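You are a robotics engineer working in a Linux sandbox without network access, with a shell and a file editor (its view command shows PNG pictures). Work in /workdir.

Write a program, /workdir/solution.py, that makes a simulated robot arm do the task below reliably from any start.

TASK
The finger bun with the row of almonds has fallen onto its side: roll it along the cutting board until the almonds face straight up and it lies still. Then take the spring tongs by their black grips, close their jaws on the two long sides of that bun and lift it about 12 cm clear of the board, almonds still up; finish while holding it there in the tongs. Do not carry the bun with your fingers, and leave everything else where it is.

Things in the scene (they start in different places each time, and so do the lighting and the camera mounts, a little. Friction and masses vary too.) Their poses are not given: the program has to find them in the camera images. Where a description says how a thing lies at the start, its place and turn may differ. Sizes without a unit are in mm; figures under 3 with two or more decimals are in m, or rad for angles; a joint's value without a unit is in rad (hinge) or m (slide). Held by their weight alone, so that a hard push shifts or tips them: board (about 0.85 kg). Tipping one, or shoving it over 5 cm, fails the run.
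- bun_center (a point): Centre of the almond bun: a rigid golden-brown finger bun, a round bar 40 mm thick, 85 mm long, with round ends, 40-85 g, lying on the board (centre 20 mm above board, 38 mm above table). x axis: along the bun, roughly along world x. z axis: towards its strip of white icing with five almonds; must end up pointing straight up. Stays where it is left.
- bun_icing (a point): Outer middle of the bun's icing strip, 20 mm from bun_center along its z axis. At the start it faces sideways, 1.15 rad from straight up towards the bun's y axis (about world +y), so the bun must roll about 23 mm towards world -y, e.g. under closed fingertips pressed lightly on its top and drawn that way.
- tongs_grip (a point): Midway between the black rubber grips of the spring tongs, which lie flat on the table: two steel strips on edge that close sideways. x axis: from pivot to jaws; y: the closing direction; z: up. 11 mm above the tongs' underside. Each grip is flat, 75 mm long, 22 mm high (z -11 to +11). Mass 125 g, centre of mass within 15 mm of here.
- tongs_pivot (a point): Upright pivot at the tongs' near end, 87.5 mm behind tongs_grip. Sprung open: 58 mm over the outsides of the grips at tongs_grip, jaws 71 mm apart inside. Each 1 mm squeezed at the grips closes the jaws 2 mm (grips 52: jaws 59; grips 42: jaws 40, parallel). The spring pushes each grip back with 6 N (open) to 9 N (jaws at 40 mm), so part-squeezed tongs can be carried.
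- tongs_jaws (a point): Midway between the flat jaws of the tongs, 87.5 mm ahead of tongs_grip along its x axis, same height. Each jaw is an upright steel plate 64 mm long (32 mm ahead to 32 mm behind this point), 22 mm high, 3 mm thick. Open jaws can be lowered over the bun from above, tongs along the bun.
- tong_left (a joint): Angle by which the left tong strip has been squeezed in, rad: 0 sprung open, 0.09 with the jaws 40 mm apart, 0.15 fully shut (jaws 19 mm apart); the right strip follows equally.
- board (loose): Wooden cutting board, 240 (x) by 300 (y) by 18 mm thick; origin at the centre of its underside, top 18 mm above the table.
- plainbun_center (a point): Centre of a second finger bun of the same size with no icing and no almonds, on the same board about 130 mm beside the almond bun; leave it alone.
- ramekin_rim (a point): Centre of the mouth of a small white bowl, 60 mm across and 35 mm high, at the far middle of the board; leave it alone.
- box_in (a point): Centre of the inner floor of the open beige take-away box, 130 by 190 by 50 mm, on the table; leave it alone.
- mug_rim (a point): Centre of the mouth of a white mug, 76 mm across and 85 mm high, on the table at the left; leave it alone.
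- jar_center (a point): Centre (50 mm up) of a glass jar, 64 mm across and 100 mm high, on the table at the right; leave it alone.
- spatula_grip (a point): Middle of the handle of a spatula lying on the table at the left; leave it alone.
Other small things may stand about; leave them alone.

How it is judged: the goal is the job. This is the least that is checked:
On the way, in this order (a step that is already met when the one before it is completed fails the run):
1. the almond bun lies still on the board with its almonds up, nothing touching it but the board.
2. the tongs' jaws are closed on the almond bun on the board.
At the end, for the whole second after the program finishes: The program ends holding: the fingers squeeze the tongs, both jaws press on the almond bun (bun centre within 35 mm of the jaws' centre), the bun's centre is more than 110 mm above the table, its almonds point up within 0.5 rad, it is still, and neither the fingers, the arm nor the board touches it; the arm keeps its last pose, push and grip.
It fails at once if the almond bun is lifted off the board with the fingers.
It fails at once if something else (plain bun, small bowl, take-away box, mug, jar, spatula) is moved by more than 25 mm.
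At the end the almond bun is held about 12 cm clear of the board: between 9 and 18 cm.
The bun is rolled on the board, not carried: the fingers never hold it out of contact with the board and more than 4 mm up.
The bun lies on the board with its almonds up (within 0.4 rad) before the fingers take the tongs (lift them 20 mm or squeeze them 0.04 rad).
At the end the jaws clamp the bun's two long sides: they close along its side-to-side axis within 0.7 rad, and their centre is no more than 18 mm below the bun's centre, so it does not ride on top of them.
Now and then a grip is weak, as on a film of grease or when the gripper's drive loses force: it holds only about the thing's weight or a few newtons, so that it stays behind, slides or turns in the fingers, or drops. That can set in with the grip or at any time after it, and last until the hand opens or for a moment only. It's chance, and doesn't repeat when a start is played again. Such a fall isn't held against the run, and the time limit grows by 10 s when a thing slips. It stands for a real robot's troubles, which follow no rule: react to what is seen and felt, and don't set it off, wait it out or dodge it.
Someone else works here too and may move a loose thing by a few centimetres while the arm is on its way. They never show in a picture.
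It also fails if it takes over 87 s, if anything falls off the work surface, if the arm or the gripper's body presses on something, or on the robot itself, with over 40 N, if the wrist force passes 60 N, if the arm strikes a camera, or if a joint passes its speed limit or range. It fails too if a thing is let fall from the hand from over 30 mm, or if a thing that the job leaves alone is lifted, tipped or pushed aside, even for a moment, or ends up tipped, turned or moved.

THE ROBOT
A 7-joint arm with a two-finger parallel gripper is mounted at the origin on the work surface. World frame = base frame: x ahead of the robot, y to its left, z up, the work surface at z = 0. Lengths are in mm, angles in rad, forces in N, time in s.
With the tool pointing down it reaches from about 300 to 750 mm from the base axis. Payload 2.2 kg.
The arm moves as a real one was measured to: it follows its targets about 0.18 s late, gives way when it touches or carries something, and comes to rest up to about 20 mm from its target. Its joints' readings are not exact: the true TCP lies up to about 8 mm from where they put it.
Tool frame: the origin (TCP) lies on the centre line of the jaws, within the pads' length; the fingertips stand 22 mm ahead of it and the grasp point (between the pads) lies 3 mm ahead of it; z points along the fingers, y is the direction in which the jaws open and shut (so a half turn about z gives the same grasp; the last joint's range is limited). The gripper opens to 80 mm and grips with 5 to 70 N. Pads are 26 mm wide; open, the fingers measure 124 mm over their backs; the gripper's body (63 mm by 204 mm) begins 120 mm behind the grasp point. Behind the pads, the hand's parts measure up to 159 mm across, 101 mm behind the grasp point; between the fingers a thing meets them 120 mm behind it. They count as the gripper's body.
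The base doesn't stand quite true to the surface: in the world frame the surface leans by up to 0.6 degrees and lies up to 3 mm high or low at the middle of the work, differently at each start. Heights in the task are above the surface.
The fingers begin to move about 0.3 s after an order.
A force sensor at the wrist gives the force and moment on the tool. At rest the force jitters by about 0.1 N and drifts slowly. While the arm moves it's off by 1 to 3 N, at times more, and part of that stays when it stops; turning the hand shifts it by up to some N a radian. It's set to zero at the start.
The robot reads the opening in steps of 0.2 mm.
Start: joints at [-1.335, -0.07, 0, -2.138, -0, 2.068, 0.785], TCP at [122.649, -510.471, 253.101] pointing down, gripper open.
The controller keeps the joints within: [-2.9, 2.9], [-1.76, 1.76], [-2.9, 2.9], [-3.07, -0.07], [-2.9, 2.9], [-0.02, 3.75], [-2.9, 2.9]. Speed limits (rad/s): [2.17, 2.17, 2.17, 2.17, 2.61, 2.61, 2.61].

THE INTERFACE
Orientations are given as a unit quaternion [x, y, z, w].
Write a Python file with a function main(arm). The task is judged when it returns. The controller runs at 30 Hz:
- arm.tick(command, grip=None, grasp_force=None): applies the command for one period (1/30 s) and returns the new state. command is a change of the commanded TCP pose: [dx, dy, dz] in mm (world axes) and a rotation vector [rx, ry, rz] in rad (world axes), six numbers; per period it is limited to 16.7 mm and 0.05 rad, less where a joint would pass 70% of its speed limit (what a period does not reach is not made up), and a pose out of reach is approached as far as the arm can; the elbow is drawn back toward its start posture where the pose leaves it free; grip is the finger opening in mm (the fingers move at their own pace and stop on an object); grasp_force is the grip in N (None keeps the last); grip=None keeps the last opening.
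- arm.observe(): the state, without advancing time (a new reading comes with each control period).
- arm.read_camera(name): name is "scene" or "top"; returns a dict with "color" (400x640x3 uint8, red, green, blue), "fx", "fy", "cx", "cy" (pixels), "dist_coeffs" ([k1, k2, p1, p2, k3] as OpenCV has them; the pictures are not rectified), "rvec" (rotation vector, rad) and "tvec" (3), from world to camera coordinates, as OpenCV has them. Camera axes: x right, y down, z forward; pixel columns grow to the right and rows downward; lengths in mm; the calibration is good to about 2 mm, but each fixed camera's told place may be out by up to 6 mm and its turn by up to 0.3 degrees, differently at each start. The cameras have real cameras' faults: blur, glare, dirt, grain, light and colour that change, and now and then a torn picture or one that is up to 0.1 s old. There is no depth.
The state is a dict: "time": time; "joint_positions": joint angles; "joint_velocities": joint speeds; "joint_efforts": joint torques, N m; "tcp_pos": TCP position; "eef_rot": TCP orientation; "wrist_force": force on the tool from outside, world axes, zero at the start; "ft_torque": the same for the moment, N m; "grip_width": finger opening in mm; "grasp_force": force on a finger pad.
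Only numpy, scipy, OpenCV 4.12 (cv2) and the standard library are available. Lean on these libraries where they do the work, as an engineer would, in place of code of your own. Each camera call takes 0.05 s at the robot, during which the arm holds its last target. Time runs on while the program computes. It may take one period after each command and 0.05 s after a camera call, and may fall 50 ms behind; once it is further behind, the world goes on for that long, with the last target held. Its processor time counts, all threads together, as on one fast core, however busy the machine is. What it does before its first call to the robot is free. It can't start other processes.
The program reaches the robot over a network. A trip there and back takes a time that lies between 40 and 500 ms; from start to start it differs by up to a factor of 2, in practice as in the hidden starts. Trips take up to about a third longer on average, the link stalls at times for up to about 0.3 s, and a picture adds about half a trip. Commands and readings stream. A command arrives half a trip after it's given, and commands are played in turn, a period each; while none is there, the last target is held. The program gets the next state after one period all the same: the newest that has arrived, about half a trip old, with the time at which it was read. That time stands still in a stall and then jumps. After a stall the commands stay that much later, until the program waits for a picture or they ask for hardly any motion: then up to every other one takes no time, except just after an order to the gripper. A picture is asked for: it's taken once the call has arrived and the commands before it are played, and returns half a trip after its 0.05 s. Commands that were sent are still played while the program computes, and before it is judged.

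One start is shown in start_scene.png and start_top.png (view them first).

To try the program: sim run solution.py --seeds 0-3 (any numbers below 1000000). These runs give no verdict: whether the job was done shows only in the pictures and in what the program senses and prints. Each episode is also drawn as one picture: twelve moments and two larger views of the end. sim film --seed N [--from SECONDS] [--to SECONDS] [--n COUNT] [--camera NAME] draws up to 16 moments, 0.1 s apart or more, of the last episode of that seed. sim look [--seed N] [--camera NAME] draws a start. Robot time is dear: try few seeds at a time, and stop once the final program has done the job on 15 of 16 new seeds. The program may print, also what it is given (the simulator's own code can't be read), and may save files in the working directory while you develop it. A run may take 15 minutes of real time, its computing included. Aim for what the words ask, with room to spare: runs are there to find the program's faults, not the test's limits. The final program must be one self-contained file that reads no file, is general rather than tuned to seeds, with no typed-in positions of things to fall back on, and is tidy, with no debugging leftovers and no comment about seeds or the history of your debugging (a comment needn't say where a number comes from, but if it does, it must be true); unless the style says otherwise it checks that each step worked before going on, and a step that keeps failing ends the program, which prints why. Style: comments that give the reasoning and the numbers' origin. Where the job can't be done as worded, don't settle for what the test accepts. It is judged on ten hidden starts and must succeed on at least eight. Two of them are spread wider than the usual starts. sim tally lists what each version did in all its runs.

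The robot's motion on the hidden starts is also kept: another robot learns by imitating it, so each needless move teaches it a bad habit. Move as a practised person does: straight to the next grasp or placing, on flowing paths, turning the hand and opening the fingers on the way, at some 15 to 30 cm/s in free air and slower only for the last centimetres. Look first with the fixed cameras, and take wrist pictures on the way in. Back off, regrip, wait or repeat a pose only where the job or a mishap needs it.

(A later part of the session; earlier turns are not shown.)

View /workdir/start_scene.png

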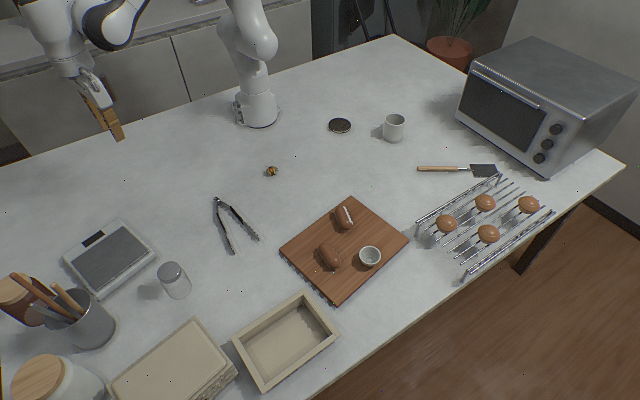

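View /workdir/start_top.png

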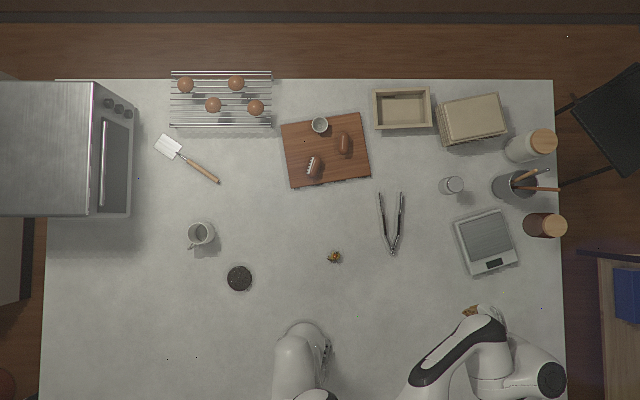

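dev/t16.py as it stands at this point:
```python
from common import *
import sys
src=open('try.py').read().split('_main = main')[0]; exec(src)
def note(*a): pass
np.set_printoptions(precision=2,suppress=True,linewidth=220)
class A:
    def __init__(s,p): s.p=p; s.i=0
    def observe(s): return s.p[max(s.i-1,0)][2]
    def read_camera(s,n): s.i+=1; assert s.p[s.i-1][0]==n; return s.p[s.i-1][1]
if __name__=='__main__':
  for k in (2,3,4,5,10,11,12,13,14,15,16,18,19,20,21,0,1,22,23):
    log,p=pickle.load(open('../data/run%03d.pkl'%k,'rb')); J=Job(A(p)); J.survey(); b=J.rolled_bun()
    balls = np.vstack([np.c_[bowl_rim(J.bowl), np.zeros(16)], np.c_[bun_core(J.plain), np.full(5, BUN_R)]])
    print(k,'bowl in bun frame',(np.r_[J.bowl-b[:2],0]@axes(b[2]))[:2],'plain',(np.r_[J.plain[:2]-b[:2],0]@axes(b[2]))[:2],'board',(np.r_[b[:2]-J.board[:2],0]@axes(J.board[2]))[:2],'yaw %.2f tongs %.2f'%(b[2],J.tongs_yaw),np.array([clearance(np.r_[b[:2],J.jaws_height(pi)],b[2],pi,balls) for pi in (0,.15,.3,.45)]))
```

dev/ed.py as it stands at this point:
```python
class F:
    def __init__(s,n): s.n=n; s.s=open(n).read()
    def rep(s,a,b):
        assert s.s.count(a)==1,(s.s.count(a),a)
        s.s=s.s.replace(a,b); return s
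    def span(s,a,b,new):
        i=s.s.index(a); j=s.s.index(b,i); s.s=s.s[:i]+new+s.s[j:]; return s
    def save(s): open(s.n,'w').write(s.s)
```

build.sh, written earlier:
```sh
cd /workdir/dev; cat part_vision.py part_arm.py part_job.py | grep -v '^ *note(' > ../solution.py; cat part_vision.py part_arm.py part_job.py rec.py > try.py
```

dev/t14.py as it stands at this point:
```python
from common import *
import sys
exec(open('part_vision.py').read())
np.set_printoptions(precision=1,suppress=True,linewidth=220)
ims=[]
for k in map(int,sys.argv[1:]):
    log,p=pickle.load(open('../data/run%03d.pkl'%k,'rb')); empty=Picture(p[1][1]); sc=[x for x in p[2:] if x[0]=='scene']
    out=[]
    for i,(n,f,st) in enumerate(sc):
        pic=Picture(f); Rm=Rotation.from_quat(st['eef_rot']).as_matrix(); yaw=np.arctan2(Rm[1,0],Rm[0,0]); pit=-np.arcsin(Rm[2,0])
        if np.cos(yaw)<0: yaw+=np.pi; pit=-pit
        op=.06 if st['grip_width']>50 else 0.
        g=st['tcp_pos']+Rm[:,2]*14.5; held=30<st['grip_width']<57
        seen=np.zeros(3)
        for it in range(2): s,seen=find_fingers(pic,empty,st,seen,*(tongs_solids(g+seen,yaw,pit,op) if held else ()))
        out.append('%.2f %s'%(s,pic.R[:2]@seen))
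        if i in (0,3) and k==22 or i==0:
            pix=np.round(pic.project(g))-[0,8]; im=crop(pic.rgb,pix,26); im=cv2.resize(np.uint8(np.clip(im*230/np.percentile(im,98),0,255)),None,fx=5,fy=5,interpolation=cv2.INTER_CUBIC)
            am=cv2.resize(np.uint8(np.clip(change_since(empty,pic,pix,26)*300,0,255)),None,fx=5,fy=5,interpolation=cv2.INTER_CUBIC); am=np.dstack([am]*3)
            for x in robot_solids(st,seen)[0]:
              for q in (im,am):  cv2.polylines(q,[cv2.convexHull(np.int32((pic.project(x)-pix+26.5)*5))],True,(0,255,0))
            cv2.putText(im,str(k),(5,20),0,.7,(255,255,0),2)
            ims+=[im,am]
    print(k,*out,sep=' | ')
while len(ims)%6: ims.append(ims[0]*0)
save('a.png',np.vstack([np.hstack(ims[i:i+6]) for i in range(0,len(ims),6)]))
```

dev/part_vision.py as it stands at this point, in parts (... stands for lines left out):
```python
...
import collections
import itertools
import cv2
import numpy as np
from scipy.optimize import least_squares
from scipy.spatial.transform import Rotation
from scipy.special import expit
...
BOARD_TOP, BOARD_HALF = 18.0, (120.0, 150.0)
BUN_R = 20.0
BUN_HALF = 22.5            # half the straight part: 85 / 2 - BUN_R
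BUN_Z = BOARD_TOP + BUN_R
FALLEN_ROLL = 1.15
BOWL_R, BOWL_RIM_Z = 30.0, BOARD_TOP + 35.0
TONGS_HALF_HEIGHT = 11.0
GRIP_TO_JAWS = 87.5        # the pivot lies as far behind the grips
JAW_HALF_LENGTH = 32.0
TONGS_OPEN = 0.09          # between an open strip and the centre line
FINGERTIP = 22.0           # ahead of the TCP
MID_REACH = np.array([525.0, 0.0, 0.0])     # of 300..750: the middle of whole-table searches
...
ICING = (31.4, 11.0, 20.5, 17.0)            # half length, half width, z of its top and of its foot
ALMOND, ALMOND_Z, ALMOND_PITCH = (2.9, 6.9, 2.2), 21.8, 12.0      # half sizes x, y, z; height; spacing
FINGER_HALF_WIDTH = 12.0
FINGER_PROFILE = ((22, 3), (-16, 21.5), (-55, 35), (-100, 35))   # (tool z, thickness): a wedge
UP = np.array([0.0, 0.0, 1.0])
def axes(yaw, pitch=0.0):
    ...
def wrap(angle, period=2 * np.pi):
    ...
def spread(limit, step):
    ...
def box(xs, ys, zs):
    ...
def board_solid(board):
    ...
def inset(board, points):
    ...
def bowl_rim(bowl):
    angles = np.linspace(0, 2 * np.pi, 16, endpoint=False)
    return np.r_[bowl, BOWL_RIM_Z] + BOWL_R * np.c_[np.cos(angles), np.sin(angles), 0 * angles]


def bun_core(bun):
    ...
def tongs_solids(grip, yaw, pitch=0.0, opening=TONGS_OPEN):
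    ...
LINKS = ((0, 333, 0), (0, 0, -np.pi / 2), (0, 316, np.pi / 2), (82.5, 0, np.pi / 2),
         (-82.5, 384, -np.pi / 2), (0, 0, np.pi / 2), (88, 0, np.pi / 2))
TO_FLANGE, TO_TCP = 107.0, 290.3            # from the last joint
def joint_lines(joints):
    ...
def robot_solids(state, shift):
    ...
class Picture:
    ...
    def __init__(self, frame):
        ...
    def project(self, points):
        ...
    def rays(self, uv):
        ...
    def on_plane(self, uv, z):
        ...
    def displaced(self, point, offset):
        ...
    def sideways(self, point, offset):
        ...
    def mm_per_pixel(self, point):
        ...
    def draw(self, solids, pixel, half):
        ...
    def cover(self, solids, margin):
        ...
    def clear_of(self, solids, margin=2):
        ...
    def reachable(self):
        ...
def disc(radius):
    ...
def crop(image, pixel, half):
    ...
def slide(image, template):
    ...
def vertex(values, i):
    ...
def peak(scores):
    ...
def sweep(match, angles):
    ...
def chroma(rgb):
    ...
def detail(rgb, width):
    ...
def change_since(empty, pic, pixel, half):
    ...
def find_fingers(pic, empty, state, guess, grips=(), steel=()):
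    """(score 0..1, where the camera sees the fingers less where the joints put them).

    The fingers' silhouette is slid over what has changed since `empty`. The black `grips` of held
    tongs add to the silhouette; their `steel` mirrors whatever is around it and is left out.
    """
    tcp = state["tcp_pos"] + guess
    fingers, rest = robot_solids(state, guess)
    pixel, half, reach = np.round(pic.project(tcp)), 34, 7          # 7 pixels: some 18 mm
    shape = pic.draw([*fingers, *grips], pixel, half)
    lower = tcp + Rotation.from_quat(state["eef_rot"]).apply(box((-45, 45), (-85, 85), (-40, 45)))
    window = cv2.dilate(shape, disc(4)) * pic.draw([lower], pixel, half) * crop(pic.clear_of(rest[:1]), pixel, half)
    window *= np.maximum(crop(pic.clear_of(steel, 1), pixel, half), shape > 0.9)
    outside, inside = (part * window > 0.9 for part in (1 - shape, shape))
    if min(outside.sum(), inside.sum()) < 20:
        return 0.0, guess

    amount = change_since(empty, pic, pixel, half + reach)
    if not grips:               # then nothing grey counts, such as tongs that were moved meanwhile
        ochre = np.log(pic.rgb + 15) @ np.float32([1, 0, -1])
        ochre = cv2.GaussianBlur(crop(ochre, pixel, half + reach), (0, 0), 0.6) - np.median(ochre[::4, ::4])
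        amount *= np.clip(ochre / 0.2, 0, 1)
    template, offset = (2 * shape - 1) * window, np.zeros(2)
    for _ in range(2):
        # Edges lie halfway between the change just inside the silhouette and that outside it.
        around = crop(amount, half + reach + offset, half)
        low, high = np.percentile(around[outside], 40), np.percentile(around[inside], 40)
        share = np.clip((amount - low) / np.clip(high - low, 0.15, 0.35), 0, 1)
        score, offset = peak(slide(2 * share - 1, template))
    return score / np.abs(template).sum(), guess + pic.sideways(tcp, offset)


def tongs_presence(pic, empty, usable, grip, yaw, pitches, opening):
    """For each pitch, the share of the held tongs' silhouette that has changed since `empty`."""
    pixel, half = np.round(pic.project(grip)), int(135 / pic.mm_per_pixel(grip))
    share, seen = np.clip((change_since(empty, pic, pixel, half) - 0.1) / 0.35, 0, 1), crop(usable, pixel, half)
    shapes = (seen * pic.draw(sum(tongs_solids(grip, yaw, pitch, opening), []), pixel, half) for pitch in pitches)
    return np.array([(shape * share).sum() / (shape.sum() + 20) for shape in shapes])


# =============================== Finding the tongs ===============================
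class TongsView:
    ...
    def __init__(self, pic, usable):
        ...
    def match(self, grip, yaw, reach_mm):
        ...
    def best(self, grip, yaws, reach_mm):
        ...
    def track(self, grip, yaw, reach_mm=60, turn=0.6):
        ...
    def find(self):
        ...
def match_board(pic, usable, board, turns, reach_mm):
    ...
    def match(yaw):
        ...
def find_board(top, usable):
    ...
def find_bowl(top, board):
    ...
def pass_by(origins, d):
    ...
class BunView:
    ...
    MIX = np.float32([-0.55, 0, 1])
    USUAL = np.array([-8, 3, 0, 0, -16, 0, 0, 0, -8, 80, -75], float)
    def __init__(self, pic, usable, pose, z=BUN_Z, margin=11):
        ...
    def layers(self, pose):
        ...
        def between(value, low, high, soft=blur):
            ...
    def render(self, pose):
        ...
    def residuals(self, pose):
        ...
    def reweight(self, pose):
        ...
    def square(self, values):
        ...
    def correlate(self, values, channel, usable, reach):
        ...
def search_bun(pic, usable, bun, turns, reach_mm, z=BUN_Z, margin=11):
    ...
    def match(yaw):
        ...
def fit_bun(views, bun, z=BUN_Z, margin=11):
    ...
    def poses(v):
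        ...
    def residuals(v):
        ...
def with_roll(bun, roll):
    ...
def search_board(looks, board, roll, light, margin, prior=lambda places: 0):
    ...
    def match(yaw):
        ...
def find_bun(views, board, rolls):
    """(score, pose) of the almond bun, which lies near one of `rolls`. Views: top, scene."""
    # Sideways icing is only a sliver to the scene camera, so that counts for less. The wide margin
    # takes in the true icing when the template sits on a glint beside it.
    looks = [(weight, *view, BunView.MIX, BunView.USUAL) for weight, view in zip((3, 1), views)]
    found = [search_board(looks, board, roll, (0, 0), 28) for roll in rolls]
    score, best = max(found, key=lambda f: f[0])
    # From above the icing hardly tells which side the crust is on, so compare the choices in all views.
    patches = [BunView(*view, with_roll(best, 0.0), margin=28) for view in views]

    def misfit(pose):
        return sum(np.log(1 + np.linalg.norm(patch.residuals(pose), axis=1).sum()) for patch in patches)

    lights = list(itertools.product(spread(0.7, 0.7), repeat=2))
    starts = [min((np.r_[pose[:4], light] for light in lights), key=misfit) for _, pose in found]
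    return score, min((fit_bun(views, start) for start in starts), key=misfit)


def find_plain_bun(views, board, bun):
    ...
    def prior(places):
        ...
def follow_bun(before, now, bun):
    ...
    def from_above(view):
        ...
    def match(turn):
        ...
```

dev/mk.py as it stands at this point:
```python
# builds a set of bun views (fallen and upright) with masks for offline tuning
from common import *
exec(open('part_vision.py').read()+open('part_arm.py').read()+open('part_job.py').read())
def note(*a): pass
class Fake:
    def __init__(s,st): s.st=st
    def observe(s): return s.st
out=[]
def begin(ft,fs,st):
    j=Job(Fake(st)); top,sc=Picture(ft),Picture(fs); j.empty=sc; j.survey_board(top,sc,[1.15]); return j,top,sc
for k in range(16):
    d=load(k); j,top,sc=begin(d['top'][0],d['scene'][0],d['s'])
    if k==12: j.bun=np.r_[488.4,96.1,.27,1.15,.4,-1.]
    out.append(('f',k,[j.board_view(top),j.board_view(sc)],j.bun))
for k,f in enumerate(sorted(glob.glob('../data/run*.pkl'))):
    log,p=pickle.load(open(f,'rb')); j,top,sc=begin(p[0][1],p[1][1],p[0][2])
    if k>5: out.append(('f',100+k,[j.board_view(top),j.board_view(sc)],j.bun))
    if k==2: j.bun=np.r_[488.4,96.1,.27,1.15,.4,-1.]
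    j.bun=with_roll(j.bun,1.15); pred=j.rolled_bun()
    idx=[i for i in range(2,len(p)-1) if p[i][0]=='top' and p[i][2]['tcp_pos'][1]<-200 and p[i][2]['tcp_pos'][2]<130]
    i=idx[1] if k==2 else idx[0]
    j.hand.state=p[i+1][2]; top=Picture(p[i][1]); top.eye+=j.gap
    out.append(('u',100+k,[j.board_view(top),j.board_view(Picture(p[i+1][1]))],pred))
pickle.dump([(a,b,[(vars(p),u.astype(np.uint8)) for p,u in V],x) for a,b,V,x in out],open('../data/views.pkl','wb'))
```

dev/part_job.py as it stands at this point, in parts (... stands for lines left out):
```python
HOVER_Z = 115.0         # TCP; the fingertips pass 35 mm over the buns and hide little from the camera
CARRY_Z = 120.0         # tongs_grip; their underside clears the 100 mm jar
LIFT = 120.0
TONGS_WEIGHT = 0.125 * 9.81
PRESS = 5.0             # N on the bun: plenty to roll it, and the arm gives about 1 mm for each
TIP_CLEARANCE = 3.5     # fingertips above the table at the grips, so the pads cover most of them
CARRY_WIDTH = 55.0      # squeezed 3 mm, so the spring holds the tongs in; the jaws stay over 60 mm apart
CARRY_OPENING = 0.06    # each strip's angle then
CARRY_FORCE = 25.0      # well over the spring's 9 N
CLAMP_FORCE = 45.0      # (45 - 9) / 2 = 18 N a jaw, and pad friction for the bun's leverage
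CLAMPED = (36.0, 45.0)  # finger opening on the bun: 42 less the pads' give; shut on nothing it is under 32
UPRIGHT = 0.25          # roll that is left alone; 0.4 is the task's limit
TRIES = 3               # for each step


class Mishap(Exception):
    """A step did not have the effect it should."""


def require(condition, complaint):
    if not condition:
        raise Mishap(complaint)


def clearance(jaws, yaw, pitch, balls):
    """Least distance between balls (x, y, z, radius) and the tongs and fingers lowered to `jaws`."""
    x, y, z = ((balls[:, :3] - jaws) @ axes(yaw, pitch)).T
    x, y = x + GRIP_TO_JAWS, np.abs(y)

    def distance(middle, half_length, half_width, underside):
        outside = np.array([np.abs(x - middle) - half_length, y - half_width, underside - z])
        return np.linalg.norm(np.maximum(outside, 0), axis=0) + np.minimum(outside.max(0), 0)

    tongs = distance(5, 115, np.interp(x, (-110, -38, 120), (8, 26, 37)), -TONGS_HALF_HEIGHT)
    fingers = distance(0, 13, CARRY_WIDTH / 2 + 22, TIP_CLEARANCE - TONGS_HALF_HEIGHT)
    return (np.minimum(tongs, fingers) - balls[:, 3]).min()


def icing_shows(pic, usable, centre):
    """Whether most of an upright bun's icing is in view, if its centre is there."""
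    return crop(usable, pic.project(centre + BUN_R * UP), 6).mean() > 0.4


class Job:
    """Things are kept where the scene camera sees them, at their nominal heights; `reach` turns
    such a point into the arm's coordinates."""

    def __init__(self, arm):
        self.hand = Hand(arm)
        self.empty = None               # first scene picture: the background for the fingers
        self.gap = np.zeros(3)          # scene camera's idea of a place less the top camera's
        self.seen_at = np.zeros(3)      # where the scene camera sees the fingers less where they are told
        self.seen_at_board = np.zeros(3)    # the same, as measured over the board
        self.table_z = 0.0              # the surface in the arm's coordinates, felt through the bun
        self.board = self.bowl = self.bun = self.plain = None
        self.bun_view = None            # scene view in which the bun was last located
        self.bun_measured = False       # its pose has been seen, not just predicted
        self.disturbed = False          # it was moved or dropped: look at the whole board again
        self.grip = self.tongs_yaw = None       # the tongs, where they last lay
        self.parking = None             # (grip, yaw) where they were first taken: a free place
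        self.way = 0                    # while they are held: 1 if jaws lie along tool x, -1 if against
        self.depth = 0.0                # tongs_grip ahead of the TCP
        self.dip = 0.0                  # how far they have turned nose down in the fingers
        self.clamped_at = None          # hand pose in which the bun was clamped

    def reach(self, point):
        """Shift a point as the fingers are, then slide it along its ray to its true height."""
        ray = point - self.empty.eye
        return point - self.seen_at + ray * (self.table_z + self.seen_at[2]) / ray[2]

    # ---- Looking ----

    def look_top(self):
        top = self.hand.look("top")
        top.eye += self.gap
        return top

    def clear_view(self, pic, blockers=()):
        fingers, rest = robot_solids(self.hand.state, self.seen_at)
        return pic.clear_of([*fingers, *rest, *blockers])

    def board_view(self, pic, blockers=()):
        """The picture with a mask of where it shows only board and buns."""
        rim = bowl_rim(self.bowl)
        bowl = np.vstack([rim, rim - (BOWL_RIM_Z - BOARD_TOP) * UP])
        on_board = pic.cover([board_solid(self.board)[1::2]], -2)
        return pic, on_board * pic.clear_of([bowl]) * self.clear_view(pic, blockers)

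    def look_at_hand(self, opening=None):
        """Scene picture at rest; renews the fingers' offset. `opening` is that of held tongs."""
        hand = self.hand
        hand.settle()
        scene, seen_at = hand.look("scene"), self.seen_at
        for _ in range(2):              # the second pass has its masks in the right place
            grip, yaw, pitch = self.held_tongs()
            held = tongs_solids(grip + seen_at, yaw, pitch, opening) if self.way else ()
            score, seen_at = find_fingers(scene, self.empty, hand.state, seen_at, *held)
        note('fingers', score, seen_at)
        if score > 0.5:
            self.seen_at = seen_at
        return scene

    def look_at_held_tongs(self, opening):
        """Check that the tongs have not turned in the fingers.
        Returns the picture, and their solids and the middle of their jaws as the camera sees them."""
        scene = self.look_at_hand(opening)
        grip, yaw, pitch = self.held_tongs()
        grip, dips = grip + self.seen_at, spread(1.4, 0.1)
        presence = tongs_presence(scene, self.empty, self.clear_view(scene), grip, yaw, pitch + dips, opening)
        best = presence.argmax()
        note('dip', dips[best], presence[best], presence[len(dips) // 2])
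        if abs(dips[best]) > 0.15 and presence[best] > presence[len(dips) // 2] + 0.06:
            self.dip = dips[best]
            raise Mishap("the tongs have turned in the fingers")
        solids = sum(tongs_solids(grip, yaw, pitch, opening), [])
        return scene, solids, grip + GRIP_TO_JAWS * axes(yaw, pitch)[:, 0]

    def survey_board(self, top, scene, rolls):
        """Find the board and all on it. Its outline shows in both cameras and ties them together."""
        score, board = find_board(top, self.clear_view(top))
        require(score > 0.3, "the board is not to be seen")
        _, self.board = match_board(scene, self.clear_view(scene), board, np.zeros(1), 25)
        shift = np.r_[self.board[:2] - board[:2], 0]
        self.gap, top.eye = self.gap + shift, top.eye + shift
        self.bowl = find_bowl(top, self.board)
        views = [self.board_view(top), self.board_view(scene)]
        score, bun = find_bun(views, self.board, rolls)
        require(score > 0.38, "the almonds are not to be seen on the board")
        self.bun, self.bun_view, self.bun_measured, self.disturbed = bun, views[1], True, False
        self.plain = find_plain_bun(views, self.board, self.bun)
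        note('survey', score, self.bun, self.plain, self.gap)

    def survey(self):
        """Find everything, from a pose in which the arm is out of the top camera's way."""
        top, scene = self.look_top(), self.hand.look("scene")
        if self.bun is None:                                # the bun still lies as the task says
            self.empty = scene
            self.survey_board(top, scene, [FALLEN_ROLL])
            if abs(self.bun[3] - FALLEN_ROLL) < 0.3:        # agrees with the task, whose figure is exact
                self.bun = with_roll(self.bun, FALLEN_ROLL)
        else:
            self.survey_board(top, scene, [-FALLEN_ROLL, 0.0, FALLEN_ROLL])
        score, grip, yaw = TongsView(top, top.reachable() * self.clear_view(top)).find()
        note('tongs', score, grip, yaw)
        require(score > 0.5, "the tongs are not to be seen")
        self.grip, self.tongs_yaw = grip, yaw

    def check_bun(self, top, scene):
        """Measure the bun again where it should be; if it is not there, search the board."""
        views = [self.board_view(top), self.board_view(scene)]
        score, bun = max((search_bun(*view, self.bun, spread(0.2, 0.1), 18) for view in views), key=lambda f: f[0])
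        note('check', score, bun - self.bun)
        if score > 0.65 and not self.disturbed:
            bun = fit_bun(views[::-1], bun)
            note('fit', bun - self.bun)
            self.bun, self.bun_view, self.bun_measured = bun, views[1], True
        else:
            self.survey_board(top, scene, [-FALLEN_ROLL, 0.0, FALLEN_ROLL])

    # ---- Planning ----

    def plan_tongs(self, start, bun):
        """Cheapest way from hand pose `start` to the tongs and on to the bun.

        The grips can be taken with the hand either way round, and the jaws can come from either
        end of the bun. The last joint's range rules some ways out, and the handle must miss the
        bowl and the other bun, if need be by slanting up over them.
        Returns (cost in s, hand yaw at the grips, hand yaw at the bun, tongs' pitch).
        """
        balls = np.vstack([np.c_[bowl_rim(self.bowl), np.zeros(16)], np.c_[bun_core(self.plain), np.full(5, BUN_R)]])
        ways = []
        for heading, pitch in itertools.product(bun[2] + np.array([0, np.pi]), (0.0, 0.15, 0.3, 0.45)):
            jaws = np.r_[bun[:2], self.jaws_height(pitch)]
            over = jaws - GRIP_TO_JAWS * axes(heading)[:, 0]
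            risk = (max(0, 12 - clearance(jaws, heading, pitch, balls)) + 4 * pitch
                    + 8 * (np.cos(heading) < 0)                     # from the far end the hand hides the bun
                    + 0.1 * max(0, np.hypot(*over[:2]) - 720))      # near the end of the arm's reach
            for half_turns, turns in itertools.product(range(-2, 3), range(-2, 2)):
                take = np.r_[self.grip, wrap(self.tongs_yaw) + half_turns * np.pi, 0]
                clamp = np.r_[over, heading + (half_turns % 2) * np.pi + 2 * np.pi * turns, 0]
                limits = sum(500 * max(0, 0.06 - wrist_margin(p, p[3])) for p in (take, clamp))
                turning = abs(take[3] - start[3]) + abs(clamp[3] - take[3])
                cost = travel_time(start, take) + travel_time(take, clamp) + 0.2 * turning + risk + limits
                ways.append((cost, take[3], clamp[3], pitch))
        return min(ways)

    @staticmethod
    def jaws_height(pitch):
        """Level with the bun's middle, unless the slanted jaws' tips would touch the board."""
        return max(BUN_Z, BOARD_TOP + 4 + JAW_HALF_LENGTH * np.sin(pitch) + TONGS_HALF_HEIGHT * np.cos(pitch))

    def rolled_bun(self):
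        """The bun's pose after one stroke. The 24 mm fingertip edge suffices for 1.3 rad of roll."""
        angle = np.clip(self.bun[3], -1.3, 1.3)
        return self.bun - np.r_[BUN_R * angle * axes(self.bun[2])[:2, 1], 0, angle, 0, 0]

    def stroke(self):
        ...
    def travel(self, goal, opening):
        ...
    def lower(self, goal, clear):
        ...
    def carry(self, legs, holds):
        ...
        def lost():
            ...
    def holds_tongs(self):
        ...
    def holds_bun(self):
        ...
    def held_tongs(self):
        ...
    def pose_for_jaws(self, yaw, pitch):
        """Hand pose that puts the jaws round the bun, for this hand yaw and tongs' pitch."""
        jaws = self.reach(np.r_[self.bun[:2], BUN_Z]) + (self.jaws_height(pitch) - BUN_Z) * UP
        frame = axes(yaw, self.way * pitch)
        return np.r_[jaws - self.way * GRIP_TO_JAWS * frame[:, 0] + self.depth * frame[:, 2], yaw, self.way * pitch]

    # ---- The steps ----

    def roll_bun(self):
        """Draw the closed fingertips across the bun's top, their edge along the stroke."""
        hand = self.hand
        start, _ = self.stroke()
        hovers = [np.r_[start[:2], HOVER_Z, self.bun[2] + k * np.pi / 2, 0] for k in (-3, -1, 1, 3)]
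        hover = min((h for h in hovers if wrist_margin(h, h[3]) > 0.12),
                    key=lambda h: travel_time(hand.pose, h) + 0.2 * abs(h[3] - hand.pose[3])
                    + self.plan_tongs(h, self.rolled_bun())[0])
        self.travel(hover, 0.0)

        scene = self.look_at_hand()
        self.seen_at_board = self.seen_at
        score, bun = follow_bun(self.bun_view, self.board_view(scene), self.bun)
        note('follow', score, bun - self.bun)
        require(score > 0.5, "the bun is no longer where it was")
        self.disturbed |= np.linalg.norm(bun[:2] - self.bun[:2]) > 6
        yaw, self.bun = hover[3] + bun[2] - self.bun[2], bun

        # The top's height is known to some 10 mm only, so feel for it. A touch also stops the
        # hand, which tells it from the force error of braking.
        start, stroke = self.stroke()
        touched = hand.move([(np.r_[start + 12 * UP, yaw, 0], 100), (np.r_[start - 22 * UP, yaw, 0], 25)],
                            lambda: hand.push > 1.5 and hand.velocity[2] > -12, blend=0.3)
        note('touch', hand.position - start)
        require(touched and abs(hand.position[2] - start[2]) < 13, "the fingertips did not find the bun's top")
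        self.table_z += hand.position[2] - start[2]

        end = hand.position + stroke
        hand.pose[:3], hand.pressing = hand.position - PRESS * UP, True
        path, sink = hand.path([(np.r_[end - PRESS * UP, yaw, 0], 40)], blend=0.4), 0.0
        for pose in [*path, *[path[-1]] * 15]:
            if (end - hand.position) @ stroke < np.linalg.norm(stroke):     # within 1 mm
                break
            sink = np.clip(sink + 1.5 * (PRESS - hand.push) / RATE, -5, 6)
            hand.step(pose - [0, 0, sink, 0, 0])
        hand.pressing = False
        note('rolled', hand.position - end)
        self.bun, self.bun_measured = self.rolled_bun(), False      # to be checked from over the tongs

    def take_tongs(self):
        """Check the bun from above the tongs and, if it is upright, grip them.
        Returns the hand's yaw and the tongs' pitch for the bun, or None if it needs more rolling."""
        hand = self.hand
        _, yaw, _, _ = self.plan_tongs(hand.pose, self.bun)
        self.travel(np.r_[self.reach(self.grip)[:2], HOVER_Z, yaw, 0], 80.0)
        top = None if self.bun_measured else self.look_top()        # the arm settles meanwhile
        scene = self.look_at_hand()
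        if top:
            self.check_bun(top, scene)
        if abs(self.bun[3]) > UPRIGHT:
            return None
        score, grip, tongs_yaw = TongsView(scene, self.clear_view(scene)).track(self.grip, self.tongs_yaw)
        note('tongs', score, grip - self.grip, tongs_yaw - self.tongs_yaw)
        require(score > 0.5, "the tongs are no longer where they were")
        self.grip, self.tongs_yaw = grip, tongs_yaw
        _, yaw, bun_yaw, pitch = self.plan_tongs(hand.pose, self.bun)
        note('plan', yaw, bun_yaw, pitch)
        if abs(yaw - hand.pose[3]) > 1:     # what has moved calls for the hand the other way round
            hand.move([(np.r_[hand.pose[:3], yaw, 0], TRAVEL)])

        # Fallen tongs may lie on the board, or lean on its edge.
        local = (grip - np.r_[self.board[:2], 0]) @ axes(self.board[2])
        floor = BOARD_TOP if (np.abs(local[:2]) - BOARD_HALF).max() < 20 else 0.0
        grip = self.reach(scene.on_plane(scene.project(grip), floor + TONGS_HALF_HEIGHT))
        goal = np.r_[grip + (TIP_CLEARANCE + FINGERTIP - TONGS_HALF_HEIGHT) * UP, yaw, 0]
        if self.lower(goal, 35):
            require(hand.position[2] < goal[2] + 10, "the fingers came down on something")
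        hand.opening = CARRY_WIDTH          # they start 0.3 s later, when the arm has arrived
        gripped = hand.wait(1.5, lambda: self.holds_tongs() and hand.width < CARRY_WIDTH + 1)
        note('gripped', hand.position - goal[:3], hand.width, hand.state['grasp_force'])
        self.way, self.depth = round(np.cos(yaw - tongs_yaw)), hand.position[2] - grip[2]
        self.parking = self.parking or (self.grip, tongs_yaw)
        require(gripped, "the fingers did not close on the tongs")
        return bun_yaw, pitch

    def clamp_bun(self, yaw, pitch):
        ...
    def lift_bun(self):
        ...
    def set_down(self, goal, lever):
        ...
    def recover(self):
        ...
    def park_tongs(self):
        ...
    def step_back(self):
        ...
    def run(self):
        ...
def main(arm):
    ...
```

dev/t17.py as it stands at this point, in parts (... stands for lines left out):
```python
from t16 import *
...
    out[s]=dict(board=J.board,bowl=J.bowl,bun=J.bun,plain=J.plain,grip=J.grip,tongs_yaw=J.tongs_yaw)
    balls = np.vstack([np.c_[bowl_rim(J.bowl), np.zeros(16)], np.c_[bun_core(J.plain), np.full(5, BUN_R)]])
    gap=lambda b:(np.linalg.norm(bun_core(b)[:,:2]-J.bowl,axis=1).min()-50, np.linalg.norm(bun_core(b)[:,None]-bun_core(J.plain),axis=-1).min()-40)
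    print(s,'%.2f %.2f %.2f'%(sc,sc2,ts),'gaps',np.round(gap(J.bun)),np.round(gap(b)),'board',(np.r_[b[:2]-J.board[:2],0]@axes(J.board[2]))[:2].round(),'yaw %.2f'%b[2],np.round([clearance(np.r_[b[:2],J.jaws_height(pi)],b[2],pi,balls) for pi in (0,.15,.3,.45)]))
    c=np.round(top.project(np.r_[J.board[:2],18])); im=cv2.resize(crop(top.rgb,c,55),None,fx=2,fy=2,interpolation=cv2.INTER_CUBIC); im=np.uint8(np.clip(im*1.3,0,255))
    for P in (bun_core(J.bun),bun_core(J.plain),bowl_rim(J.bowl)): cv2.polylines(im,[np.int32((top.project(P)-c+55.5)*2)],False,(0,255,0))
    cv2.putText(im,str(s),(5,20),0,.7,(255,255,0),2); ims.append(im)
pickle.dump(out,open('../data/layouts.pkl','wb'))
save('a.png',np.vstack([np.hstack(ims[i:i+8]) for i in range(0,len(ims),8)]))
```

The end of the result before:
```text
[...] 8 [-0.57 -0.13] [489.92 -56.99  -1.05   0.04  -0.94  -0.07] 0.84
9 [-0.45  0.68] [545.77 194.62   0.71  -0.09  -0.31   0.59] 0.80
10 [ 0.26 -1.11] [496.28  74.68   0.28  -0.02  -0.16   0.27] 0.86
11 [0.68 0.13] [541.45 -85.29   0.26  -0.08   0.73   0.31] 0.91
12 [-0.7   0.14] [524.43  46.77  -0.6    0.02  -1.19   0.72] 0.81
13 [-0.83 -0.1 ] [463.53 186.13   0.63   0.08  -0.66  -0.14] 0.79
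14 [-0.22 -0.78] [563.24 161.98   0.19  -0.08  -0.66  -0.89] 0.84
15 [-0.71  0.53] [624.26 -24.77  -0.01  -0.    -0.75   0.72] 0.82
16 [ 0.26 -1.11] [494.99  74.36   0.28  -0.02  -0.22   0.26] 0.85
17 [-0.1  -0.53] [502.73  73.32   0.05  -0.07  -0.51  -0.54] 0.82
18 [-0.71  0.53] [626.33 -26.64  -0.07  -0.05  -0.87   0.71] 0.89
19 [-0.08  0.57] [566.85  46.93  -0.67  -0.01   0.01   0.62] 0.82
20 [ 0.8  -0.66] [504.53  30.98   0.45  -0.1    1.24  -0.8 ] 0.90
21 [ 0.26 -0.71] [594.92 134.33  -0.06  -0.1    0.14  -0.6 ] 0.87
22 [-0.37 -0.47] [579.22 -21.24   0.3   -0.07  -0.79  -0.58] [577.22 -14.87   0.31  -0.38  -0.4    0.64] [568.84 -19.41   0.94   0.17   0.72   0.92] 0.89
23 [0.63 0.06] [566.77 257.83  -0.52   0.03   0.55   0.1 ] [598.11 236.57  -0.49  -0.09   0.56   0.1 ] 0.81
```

```bash
cd /workdir/dev; cat > t22.py <<'E'
from t16 import *
log,p=pickle.load(open('../data/run022.pkl','rb')); J=Job(A(p)); J.survey()
top=Picture(p[5][1]); top.eye+=J.gap; J.hand.state=p[6][2]; V=[J.board_view(top),J.board_view(Picture(p[6][1]))]
ims=[]
for st in ([579.2,-21.2,.3,-.07,-.79,-.58],[579.2,-21.2,.3,-.07,-.37,-.47],[577.2,-14.9,.31,-.38,-.4,.64],[577.2,-14.9,.31,-.38,-.37,-.47]):
    b=fit_bun(V,np.array(st)); P=[BunView(*v,np.array([579.2,-21.2,.3,0,0,0]),margin=28) for v in V]
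    print(b,[np.log(1+np.linalg.norm(q.residuals(b),axis=1).sum()) for q in P],[fit_bun([v],np.array(st))[3] for v in V])
    for q in P:
        r=q.render(b); ims.append(np.hstack([cv2.resize(np.uint8(np.clip(q.square(x*q.usable[:,None])*200/q.rgb.max(),0,255)),(220,220),interpolation=0) for x in (q.rgb,r)]))
save('a.png',np.vstack([np.hstack(ims[i:i+4]) for i in (0,4)]))
E
python3 t22.py
```

View /workdir/pics/a.png

```text
[579.19 -20.77   0.3   -0.1   -1.38  -0.98] [np.float64(9.165990795495375), np.float64(9.211331142555025)] [np.float64(-0.07574349015425101), np.float64(-0.11858586397301038)]
[579.32 -21.18   0.3   -0.08  -0.08  -0.47] [np.float64(9.133376045167294), np.float64(9.20486257827775)] [np.float64(-0.059972127620457456), np.float64(-0.15058771377484845)]
[578.36 -18.18   0.31  -0.24  -0.17   0.36] [np.float64(9.140565393342287), np.float64(9.137880776461797)] [np.float64(-0.28190621211185585), np.float64(-0.2129373171114031)]
[578.86 -19.67   0.3   -0.16  -0.31  -1.17] [np.float64(9.097921860037287), np.float64(9.186776767056093)] [np.float64(-0.33106510910042763), np.float64(-0.12995801088924608)]
```

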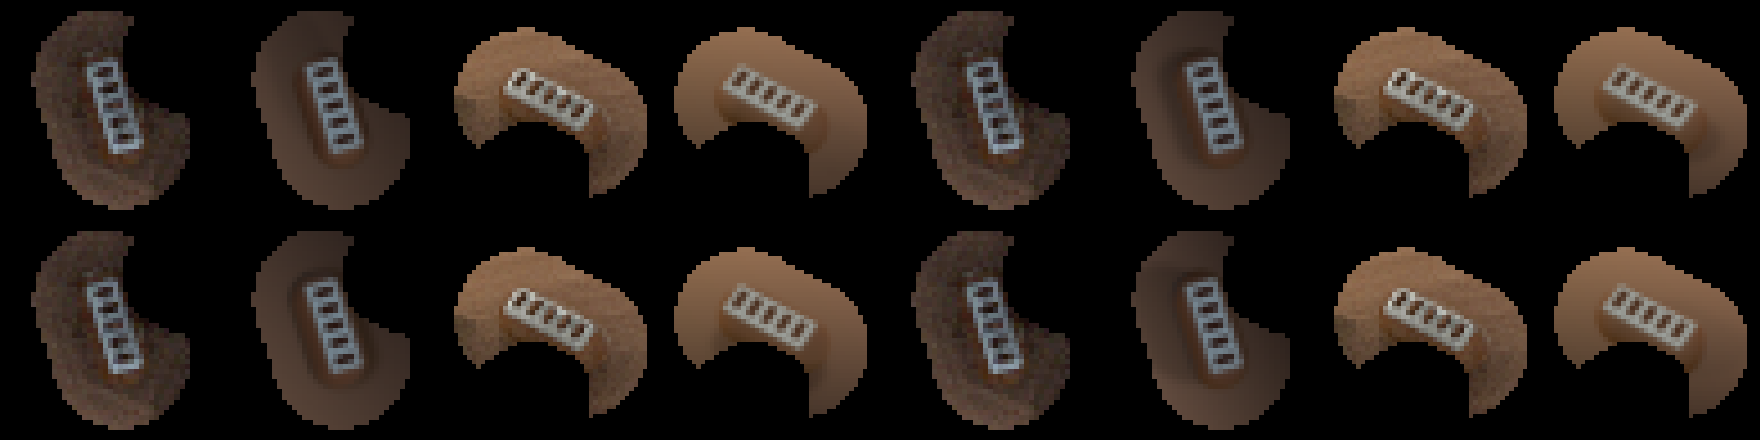

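```bash
cd /workdir/dev; python3 - <<'E'
from ed import F
f=F('part_vision.py')
f.span("    outside, inside = (part","def tongs_presence",'''    outside, inside = (part * window > 0.9 for part in (1 - shape, shape))
    if min(outside.sum(), inside.sum()) < 20:
        return 0.0, guess

    def ochre(picture):
        """0 for the table and other grey things, 1 for the fingers and the wood."""
        level = np.log(picture.rgb + 15) @ np.float32([1, 0, -1])
        level = cv2.GaussianBlur(crop(level, pixel, half + reach), (0, 0), 0.6) - np.median(level[::4, ::4])
        return np.clip(level / 0.2, 0, 1)

    amount, wood = change_since(empty, pic, pixel, half + reach), ochre(empty) > 0.9
    if not grips:               # then nothing grey counts, such as tongs that were moved meanwhile
        amount *= ochre(pic)
    template, offset, share = (2 * shape - 1) * window, np.zeros(2), np.zeros_like(amount)
    for _ in range(2):
        # Edges lie halfway between the change just inside the silhouette and that outside it.
        # The fingers stand out far less from wood than from the table, so each gets its own levels.
        around = crop(amount, half + reach + offset, half)
        for ground in (wood, ~wood):
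            here = crop(np.float32(ground), half + reach + offset, half) > 0.5
            low, high = (np.percentile(around[part & here] if (part & here).sum() > 10 else around[part], 40)
                         for part in (outside, inside))
            share[ground] = np.clip((amount[ground] - low) / np.clip(high - low, 0.15, CAP), 0, 1)
        score, offset = peak(slide(2 * share - 1, template))
    return score / np.abs(template).sum(), guess + pic.sideways(tcp, offset)


''')
f.save()
E
for c in 0.35 0.5; do sed "s/^exec(open('part_vision.py').read())/CAP=$c; exec(open('part_vision.py').read())/" t14.py > t15.py; echo cap $c; python3 t15.py 0 1 6 7 8 11 12 13 14 16 17 18 19 20 21 22 23; done
```

```text
cap 0.35
0 | 0.90 [-6. -2.] | 0.89 [ 1.  -0.2] | 0.93 [-4.8  0.5] | 0.65 [-6.3 -0.9] | 0.88 [-4.2  2. ]
1 | 0.90 [-4.   0.3] | 0.95 [ 3.9 -1.9] | 0.95 [-1.1  2.5] | 0.78 [-2.  -0.1] | 0.92 [-1.1  3. ]
6 | 0.76 [-4.4 -7.8] | 0.91 [ 2.3 -8.3] | 0.89 [-1.3 -7.9] | 0.94 [-4.2 -6.9]
7 | 0.92 [-2.3  6.4] | 0.93 [ 1.9 -0.1] | 0.93 [-1.9  6.5] | 0.91 [-0.1  6.4]
8 | 0.97 [-3.2 -6.2] | 0.96 [ 2.3 -7.7] | 0.81 [-3.2 -6.7] | 0.82 [-5.  -5.7]
11 | 0.86 [-2.7 -4.7] | 0.98 [ 4.5 -4.9] | 0.88 [ 3.5 -4.6] | 0.71 [ 0.6 -8.3] | 0.67 [ 0.9 -6.8] | 0.92 [ 2.1 -3.2]
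12 | 0.96 [-4.1  3. ] | 0.97 [ 4.4 -0.2] | 0.89 [-1.  2.] | 0.77 [-1.6 -0.4] | 0.72 [-1.8  0.4] | 0.81 [-2.2  2.1]
13 | 0.97 [-5.   1.1] | 0.90 [ 1. -5.] | 0.88 [-1.9 -0.7] | 0.71 [-2.1 -4.8] | 0.76 [-3.6 -2.9] | 0.89 [-1.5 -0.5]
14 | 0.95 [-2.8  9. ] | 0.86 [5.7 3.5] | 0.85 [-2.6  9.4] | 0.87 [-1.   7.1] | 0.89 [-0.6  7.2] | 0.88 [-0.8  8.6]
16 | 0.93 [-2.9  7.4] | 0.96 [3.3 0.1] | 0.91 [-0.6  6. ] | 0.91 [0.1 6.5]
17 | 0.89 [-9.8 -4. ] | 0.93 [-2.7 -3. ] | 0.81 [-8.3 -2.4] | 0.79 [-7.9 -2. ]
18 | 0.93 [ 2.  -0.7] | 0.97 [ 8.8 -3.6] | 0.93 [ 5.4 -1. ] | 0.91 [4.7 0. ]
19 | 0.86 [-4.  -2.6] | 0.97 [ 3.6 -4. ] | 0.91 [-4.1  2. ] | 0.85 [-3.2  0.2]
20 | 0.93 [-1.4 -3.2] | 0.93 [ 5.6 -4.7] | 0.91 [ 0.5 -4.8] | 0.92 [ 0.4 -5. ]
21 | 0.96 [-5.  -0.1] | 0.96 [ 3.  -1.5] | 0.86 [-1.3  1.9] | 0.87 [-2.6  3.3]
22 | 0.83 [-3.4  3.6] | 0.93 [2.8 0.3] | 0.97 [2.9 0.9] | 0.54 [-17.  -26.3] | 0.94 [2.7 1.2] | 0.69 [-2.2  1. ] | 0.97 [2.9 0.3] | 0.66 [-2.4  0.5] | 0.97 [2.8 0.3] | 0.63 [-2.2  0.7]
23 | 0.71 [-6.5 -1.7] | 0.96 [ 2.6 -4.6] | 0.91 [-3.9 -3.1] | 0.95 [ 3.1 -5.1] | 0.91 [-4. -3.] | 0.87 [-3.7 -2.9]
cap 0.5
0 | 0.90 [-5.8 -2.4] | 0.91 [ 0.8 -0.7] | 0.94 [-4.7  0.1] | 0.65 [-6.3 -1.1] | 0.88 [-4.6  1.6]
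1 | 0.90 [-3.8  0.2] | 0.94 [ 3.8 -2.3] | 0.94 [-1.9  1.6] | 0.81 [-2.4 -0.3] | 0.92 [-1.5  2.5]
6 | 0.74 [-4.3 -7.9] | 0.89 [ 2.2 -8.6] | 0.88 [-1.7 -8.2] | 0.93 [-4.7 -7.1]
7 | 0.92 [-2.1  6.3] | 0.93 [ 1.5 -1.1] | 0.93 [-2.2  6.1] | 0.90 [-0.4  5.8]
8 | 0.97 [-3.5 -6.7] | 0.95 [ 2.1 -7.8] | 0.85 [-3.  -7.6] | 0.84 [-4.9 -6.2]
11 | 0.85 [-2.6 -4.6] | 0.97 [ 4.4 -5.2] | 0.89 [ 3.2 -5. ] | 0.70 [ 0.6 -8.3] | 0.67 [ 0.8 -6.7] | 0.92 [ 1.8 -3.7]
12 | 0.96 [-3.9  2.4] | 0.95 [ 4.3 -0.5] | 0.85 [-0.9  1.5] | 0.81 [-1.4 -1. ] | 0.77 [-1.8 -0.2] | 0.82 [-2.   0.9]
13 | 0.97 [-4.8  0.7] | 0.86 [ 0.5 -6.2] | 0.86 [-2.5 -0.8] | 0.75 [-2.6 -4.7] | 0.80 [-4.2 -3.1] | 0.84 [-1.7 -1. ]
14 | 0.95 [-2.7  8.5] | 0.87 [5.5 2.6] | 0.88 [-2.7  9.3] | 0.89 [-1.1  7. ] | 0.91 [-0.8  6.9] | 0.89 [-0.9  8.3]
16 | 0.93 [-2.7  7.1] | 0.96 [ 3.  -0.3] | 0.92 [-0.7  5.5] | 0.91 [-0.2  5.7]
17 | 0.89 [-9.5 -4.2] | 0.91 [-2.7 -3.4] | 0.84 [-8.4 -3.2] | 0.77 [-7.9 -3.1]
18 | 0.88 [ 2.1 -1.1] | 0.96 [ 8.6 -3.7] | 0.93 [ 5.4 -1.4] | 0.91 [ 4.6 -0.5]
19 | 0.82 [-4.4 -2.8] | 0.97 [ 3.4 -4.3] | 0.91 [-3.8  1.3] | 0.86 [-3.  -0.4]
20 | 0.94 [-1.3 -3.9] | 0.93 [ 5.3 -5.1] | 0.93 [ 0.2 -5.1] | 0.93 [ 0.1 -5.1]
21 | 0.96 [-4.3 -1.3] | 0.96 [ 3.  -1.8] | 0.90 [-1.7  1.1] | 0.90 [-2.7  2.8]
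22 | 0.83 [-3.3  3.5] | 0.94 [2.7 0. ] | 0.97 [2.8 0.6] | 0.56 [-4.   4.2] | 0.94 [2.5 0.8] | 0.70 [-2.2  1.1] | 0.97 [2.7 0.2] | 0.67 [-2.2  0.7] | 0.97 [2.6 0. ] | 0.64 [-2.1  0.8]
23 | 0.71 [-6.5 -1.7] | 0.91 [ 2.3 -5. ] | 0.89 [-4. -4.] | 0.90 [ 2.9 -5.3] | 0.85 [-4.1 -4.1] | 0.82 [-3.8 -4. ]
```

```bash
cd /workdir/dev; python3 - <<'E'
from ed import F
f=F('part_vision.py')
f.rep("0.15, CAP)","0.15, 0.45)")
f.rep("    return score, min((fit_bun(views, start) for start in starts), key=misfit)","    return score, fit_bun(views, min((fit_bun(views, start) for start in starts), key=misfit))")
f.rep("angles = np.linspace(0, 2 * np.pi, 16, endpoint=False)","angles = np.linspace(0, 2 * np.pi, 24, endpoint=False)")
f.save()
f=F('part_job.py')
f.rep("UPRIGHT = 0.25 ","PITCHES = (0.0, 0.15, 0.3, 0.45)    # slants of the tongs; at the last their handle clears the other bun\nROOM = 7.0              # least clearance for the tongs: twice the usual error of aim\nUPRIGHT = 0.25 ")
f.span("def clearance(","    x, y = x + GRIP",'''def jaws_height(pitch):
    """Level with the bun's middle, unless the slanted jaws' tips would touch the board."""
    return max(BUN_Z, BOARD_TOP + 4 + JAW_HALF_LENGTH * np.sin(pitch) + TONGS_HALF_HEIGHT * np.cos(pitch))


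def clearance(bun, yaw, pitch, balls):
    """Least distance between balls (x, y, z, radius) and the tongs and fingers lowered round a bun."""
    x, y, z = ((balls[:, :3] - np.r_[bun[:2], jaws_height(pitch)]) @ axes(yaw, pitch)).T
''')
f.span("    @staticmethod\n    def jaws_height","    def rolled_bun","")
f.rep("self.jaws_height(pitch) - BUN_Z","jaws_height(pitch) - BUN_Z")
f.span("        balls = np.vstack([np.c_[bowl_rim","                    + 8 *",'''        balls, ways = self.obstacles(), []
        for heading, pitch in itertools.product(bun[2] + np.array([0, np.pi]), PITCHES):
            over = np.r_[bun[:2], BUN_Z] - GRIP_TO_JAWS * axes(heading)[:, 0]
            risk = (max(0, 12 - clearance(bun, heading, pitch, balls)) + 4 * pitch
''')
f.rep('''    def plan_tongs(self''','''    def obstacles(self):
        """The bowl's rim and the other bun as balls (x, y, z, radius)."""
        return np.vstack([np.insert(bowl_rim(self.bowl), 3, 0, axis=1), np.insert(bun_core(self.plain), 3, BUN_R, axis=1)])

    def room(self, bun):
        """The tongs' best clearance round a bun lying there, or its way to the board's edge if less."""
        return min(max(clearance(bun, bun[2], pitch, self.obstacles()) for pitch in PITCHES), inset(self.board, bun))

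    def plan_tongs(self''')
f.rep('''        scene, seen_at = hand.look("scene"), self.seen_at''','''        scene, seen_at = hand.look("scene"), self.seen_at''')
f.rep("        if score > 0.5:\n            self.seen_at = seen_at","        if score > 0.5 and np.linalg.norm(seen_at - self.seen_at) < 20:     # the told errors add up to 20 mm\n            self.seen_at = seen_at")
f.rep("            self.survey_board(top, scene, [-FALLEN_ROLL, 0.0, FALLEN_ROLL])\n        score, grip, yaw","            self.check_bun(top, scene)\n        score, grip, yaw")
f.rep("""        if score > 0.65 and not self.disturbed:
            bun = fit_bun(views[::-1], bun)""","""        if score > 0.65 and (np.linalg.norm(bun[:2] - self.bun[:2]) < 3 or not self.disturbed):
            bun = fit_bun(views[::-1], bun)""")
f.rep("self.bun, self.bun_view, self.bun_measured = bun, views[1], True\n","self.bun, self.bun_view, self.bun_measured, self.disturbed = bun, views[1], True, False\n")
f.span("    def roll_bun(self)","        # The top's height",'''    def aim_at_bun(self):
        """Compare fingers and bun from just above it. Returns how far the bun has turned."""
        self.seen_at = self.seen_at_board
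        scene = self.look_at_hand()
        self.seen_at_board = self.seen_at
        score, bun = follow_bun(self.bun_view, self.board_view(scene), self.bun)
        note('follow', score, bun - self.bun)
        require(score > 0.5, "the bun is no longer where it was")
        self.disturbed |= np.linalg.norm(bun[:2] - self.bun[:2]) > 6
        turn, self.bun = bun[2] - self.bun[2], bun
        return turn

    def make_room(self):
        """Slide the bun back along the board by as much as it is about to roll forward.

        Pushed from one side it would roll, so both pads guide it, pressing it down a little so
        that it never leaves the board.
        """
        hand = self.hand
        yaw = min((y for y in self.bun[2] + np.pi * spread(1, 1) if wrist_margin(self.bun, y) > 0.12),
                  key=lambda y: abs(y - hand.pose[3]))
        opening = 2 * BUN_R + 17            # 3 for icing and almonds, and 7 to spare on each side
        self.travel(np.r_[self.reach(np.r_[self.bun[:2], BUN_Z])[:2], HOVER_Z, yaw, 0], opening)
        yaw += self.aim_at_bun()
        way = np.r_[self.bun[:2] - self.rolled_bun()[:2], 0]
        along = way / np.linalg.norm(way)
        # Fingertips 9 mm over the board, midway between the crust on one side and the almonds.
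        goal = np.r_[self.reach(np.r_[self.bun[:2], BUN_Z]) + 1.5 * along + (FINGERTIP + 9 - BUN_R) * UP, yaw, 0]
        if self.lower(goal, 35):
            require(hand.position[2] < goal[2] + 10, "the fingers came down on something")
        hand.opening, hand.squeeze = 30.0, 6.0
        guided = hand.wait(1.2, lambda: hand.state["grasp_force"] > 3) and hand.width > 2 * BUN_R - 4
        note('guided', hand.position - goal[:3], hand.width)
        if guided:
            hand.move([(np.r_[goal[:2] + way[:2], hand.position[2] - 2, yaw, 0], NEAR)], blend=0.3)
        hand.opening = opening
        hand.wait(1.2, lambda: hand.width > opening - 3)
        note('slid', hand.position - goal[:3], way)
        require(guided, "the pads did not find the bun's sides")
        self.bun[:2] += along[:2] * (along @ (hand.position - goal[:3]))

    def roll_bun(self):
        """Draw the closed fingertips across the bun's top, their edge along the stroke."""
        hand = self.hand
        # The roll can take the bun too close to the bowl or the other bun for a jaw to fit between.
        cramped = self.room(self.rolled_bun()) < ROOM < self.room(self.bun)
        note('room', self.room(self.rolled_bun()), self.room(self.bun))
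        if cramped:
            self.make_room()
        start, _ = self.stroke()
        hovers = [np.r_[start[:2], HOVER_Z, self.bun[2] + k * np.pi / 2, 0] for k in (-3, -1, 1, 3)]
        hover = min((h for h in hovers if wrist_margin(h, h[3]) > 0.12),
                    key=lambda h: travel_time(hand.pose, h) + 0.2 * abs(h[3] - hand.pose[3])
                    + self.plan_tongs(h, self.rolled_bun())[0])
        self.travel(hover, 0.0)
        yaw = hover[3] if cramped else hover[3] + self.aim_at_bun()

''')
f.rep("""        local = (grip - np.r_[self.board[:2], 0]) @ axes(self.board[2])
        floor = BOARD_TOP if (np.abs(local[:2]) - BOARD_HALF).max() < 20 else 0.0""","""        floor = BOARD_TOP if inset(self.board, grip) > -20 else 0.0""")
f.save()
E
sh build.sh; cat > t23.py <<'E'
from t16 import *
L=pickle.load(open('../data/layouts.pkl','rb'))
log,p=pickle.load(open('../data/run022.pkl','rb')); J=Job(A(p)); J.survey(); L[20]=dict(bowl=J.bowl,bun=J.bun,plain=J.plain,board=J.board)
for s in L:
    J.__dict__.update(L[s]); a,b=J.room(J.rolled_bun()),J.room(J.bun)
    if a<16: print(s,round(a,1),round(b,1),np.array(J.plan_tongs(J.hand.pose,J.rolled_bun() if a>7 else J.bun)))
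E
python3 t23.py; cd ..; sim run dev/try.py --seeds 20,62
```

```text
39 -27.5 -4.5 [ 4.27  1.46 -0.01  0.  ]
51 8.7 16.7 [ 8.41  1.73 -0.2   0.  ]
55 13.3 29.6 [ 3.78  0.38 -0.17  0.  ]
58 -2.1 16.7 [4.   1.07 0.3  0.  ]
61 -4.3 18.7 [4.34 1.01 0.27 0.  ]
62 -2.4 17.4 [3.78 0.7  0.25 0.  ]
69 14.7 37.7 [5.19 0.58 3.48 0.  ]
20 -8.9 14.1 [7.58 2.37 0.29 0.45]
seed 20: ran (28.69 s, 1.04 s of it while the program computed)
  peaks (forces smoothed over 0.04 s; joint_speed as a share of its limit): {'wrist_N': 4.57, 'joint_speed': 0.68}; upsets: ['tongs was moved 26 mm at 2.9 s']
  printed:
    0.0 survey 0.66 [571.74   1.19   0.29   1.22  -0.36  -0.46] [521.77 -91.77  -0.5 ] [3.66 1.7  0.  ]
    0.0 tongs 0.91 [ 440.85 -314.33   11.  ] -2.92
    0.0 room -8.86 14.14
    4.9 fingers 0.79 [-0.54 -3.58 -1.47]
    4.9 follow 0.82 [0.25 0.03 0.   0.   0.   0.  ]
    7.2 guided [-0.14 -2.38 -0.95] 38.46
    8.6 slid [-5.14 19.79 -2.08] [-6.72 22.    0.  ]
    11.8 touch [-0.51 -2.64  3.51]
    13.4 rolled [-0.6   0.65 -1.24]
    15.9 fingers 0.93 [ 1.57  1.78 -0.15]
    15.9 check 0.92 [4.28 0.74 0.01 0.   0.   0.  ]
    15.9 fit [ 3.97  1.46  0.01 -0.02 -0.23 -0.3 ]
    15.9 tongs 0.88 [-20.3   18.51   0.  ] 0.00
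    15.9 plan 0.22 3.44 0.45
    18.6 gripped [-0.76 -0.87 -0.39] 55.73 5.81
    22.5 fingers 0.90 [-9.31 -4.07  4.23]
    22.5 dip 0.00 0.70 0.70
    22.5 bun 0.94 [ 0.16 -0.41  0.01  0.    0.    0.  ]
    25.2 clamped [ 0.15 -2.62 -1.59] 39.41 44.97
    26.9 fingers 0.83 [-4.3  -4.43  0.65]
    26.9 dip 0.00 0.77 0.77
    26.9 lifted [0.74 0.63 0.58] roll was -0.02
    Done: the bun is held in the tongs, almonds up.
    run 25
seed 62: ran (27.61 s, 0.99 s of it while the program computed)
  peaks (forces smoothed over 0.04 s; joint_speed as a share of its limit): {'wrist_N': 5.48, 'joint_speed': 0.48}; upsets: ['tongs was moved 25 mm at 2.7 s']
  printed:
    0.0 survey 0.69 [501.43 120.32   0.25   1.18  -0.86  -0.06] [508.48  34.95  -0.49] [12.41  1.33  0.  ]
    0.0 tongs 0.84 [ 480.3  -294.98   11.  ] 0.70
    0.0 room -3.57 16.80
    4.9 fingers 0.94 [-0.12 -2.53 -1.1 ]
    4.9 follow 0.86 [ 0.54  0.07 -0.01  0.    0.    0.  ]
    7.0 guided [-0.09 -2.37 -0.48] 38.62
    8.4 slid [-5.21 19.92 -1.07] [-5.54 22.32  0.  ]
    11.7 touch [ 0.57 -0.99  2.82]
    13.3 rolled [ 0.86  0.75 -0.57]
    16.1 fingers 0.81 [0.19 3.5  1.51]
    16.1 check 0.90 [ 1.76 -1.47  0.02  0.    0.    0.  ]
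    16.1 fit [ 1.45 -0.07  0.01 -0.05 -0.11  0.06]
    16.1 tongs 0.85 [-22.87   0.07   0.  ] -0.01
    16.1 plan 0.69 0.26 0.00
    18.9 gripped [ 0.92 -1.93  1.85] 55.89 5.93
    21.7 fingers 0.83 [ 0.27 -0.92 -0.62]
    21.7 dip 0.00 0.68 0.68
    21.7 bun 0.95 [ 0.17 -0.54  0.01  0.    0.    0.  ]
    24.2 clamped [ 0.6  -1.22  1.69] 39.41 44.97
    25.9 fingers 0.78 [ 0.4  -1.11 -0.8 ]
    25.9 dip 0.00 0.76 0.76
    25.9 lifted [0.74 0.59 0.64] roll was -0.05
    Done: the bun is held in the tongs, almonds up.
    run 24
seed 20 drawn, picture: /workdir/pics/film_64_20.png
seed 62 drawn, picture: /workdir/pics/film_64_62.png
2 run
```

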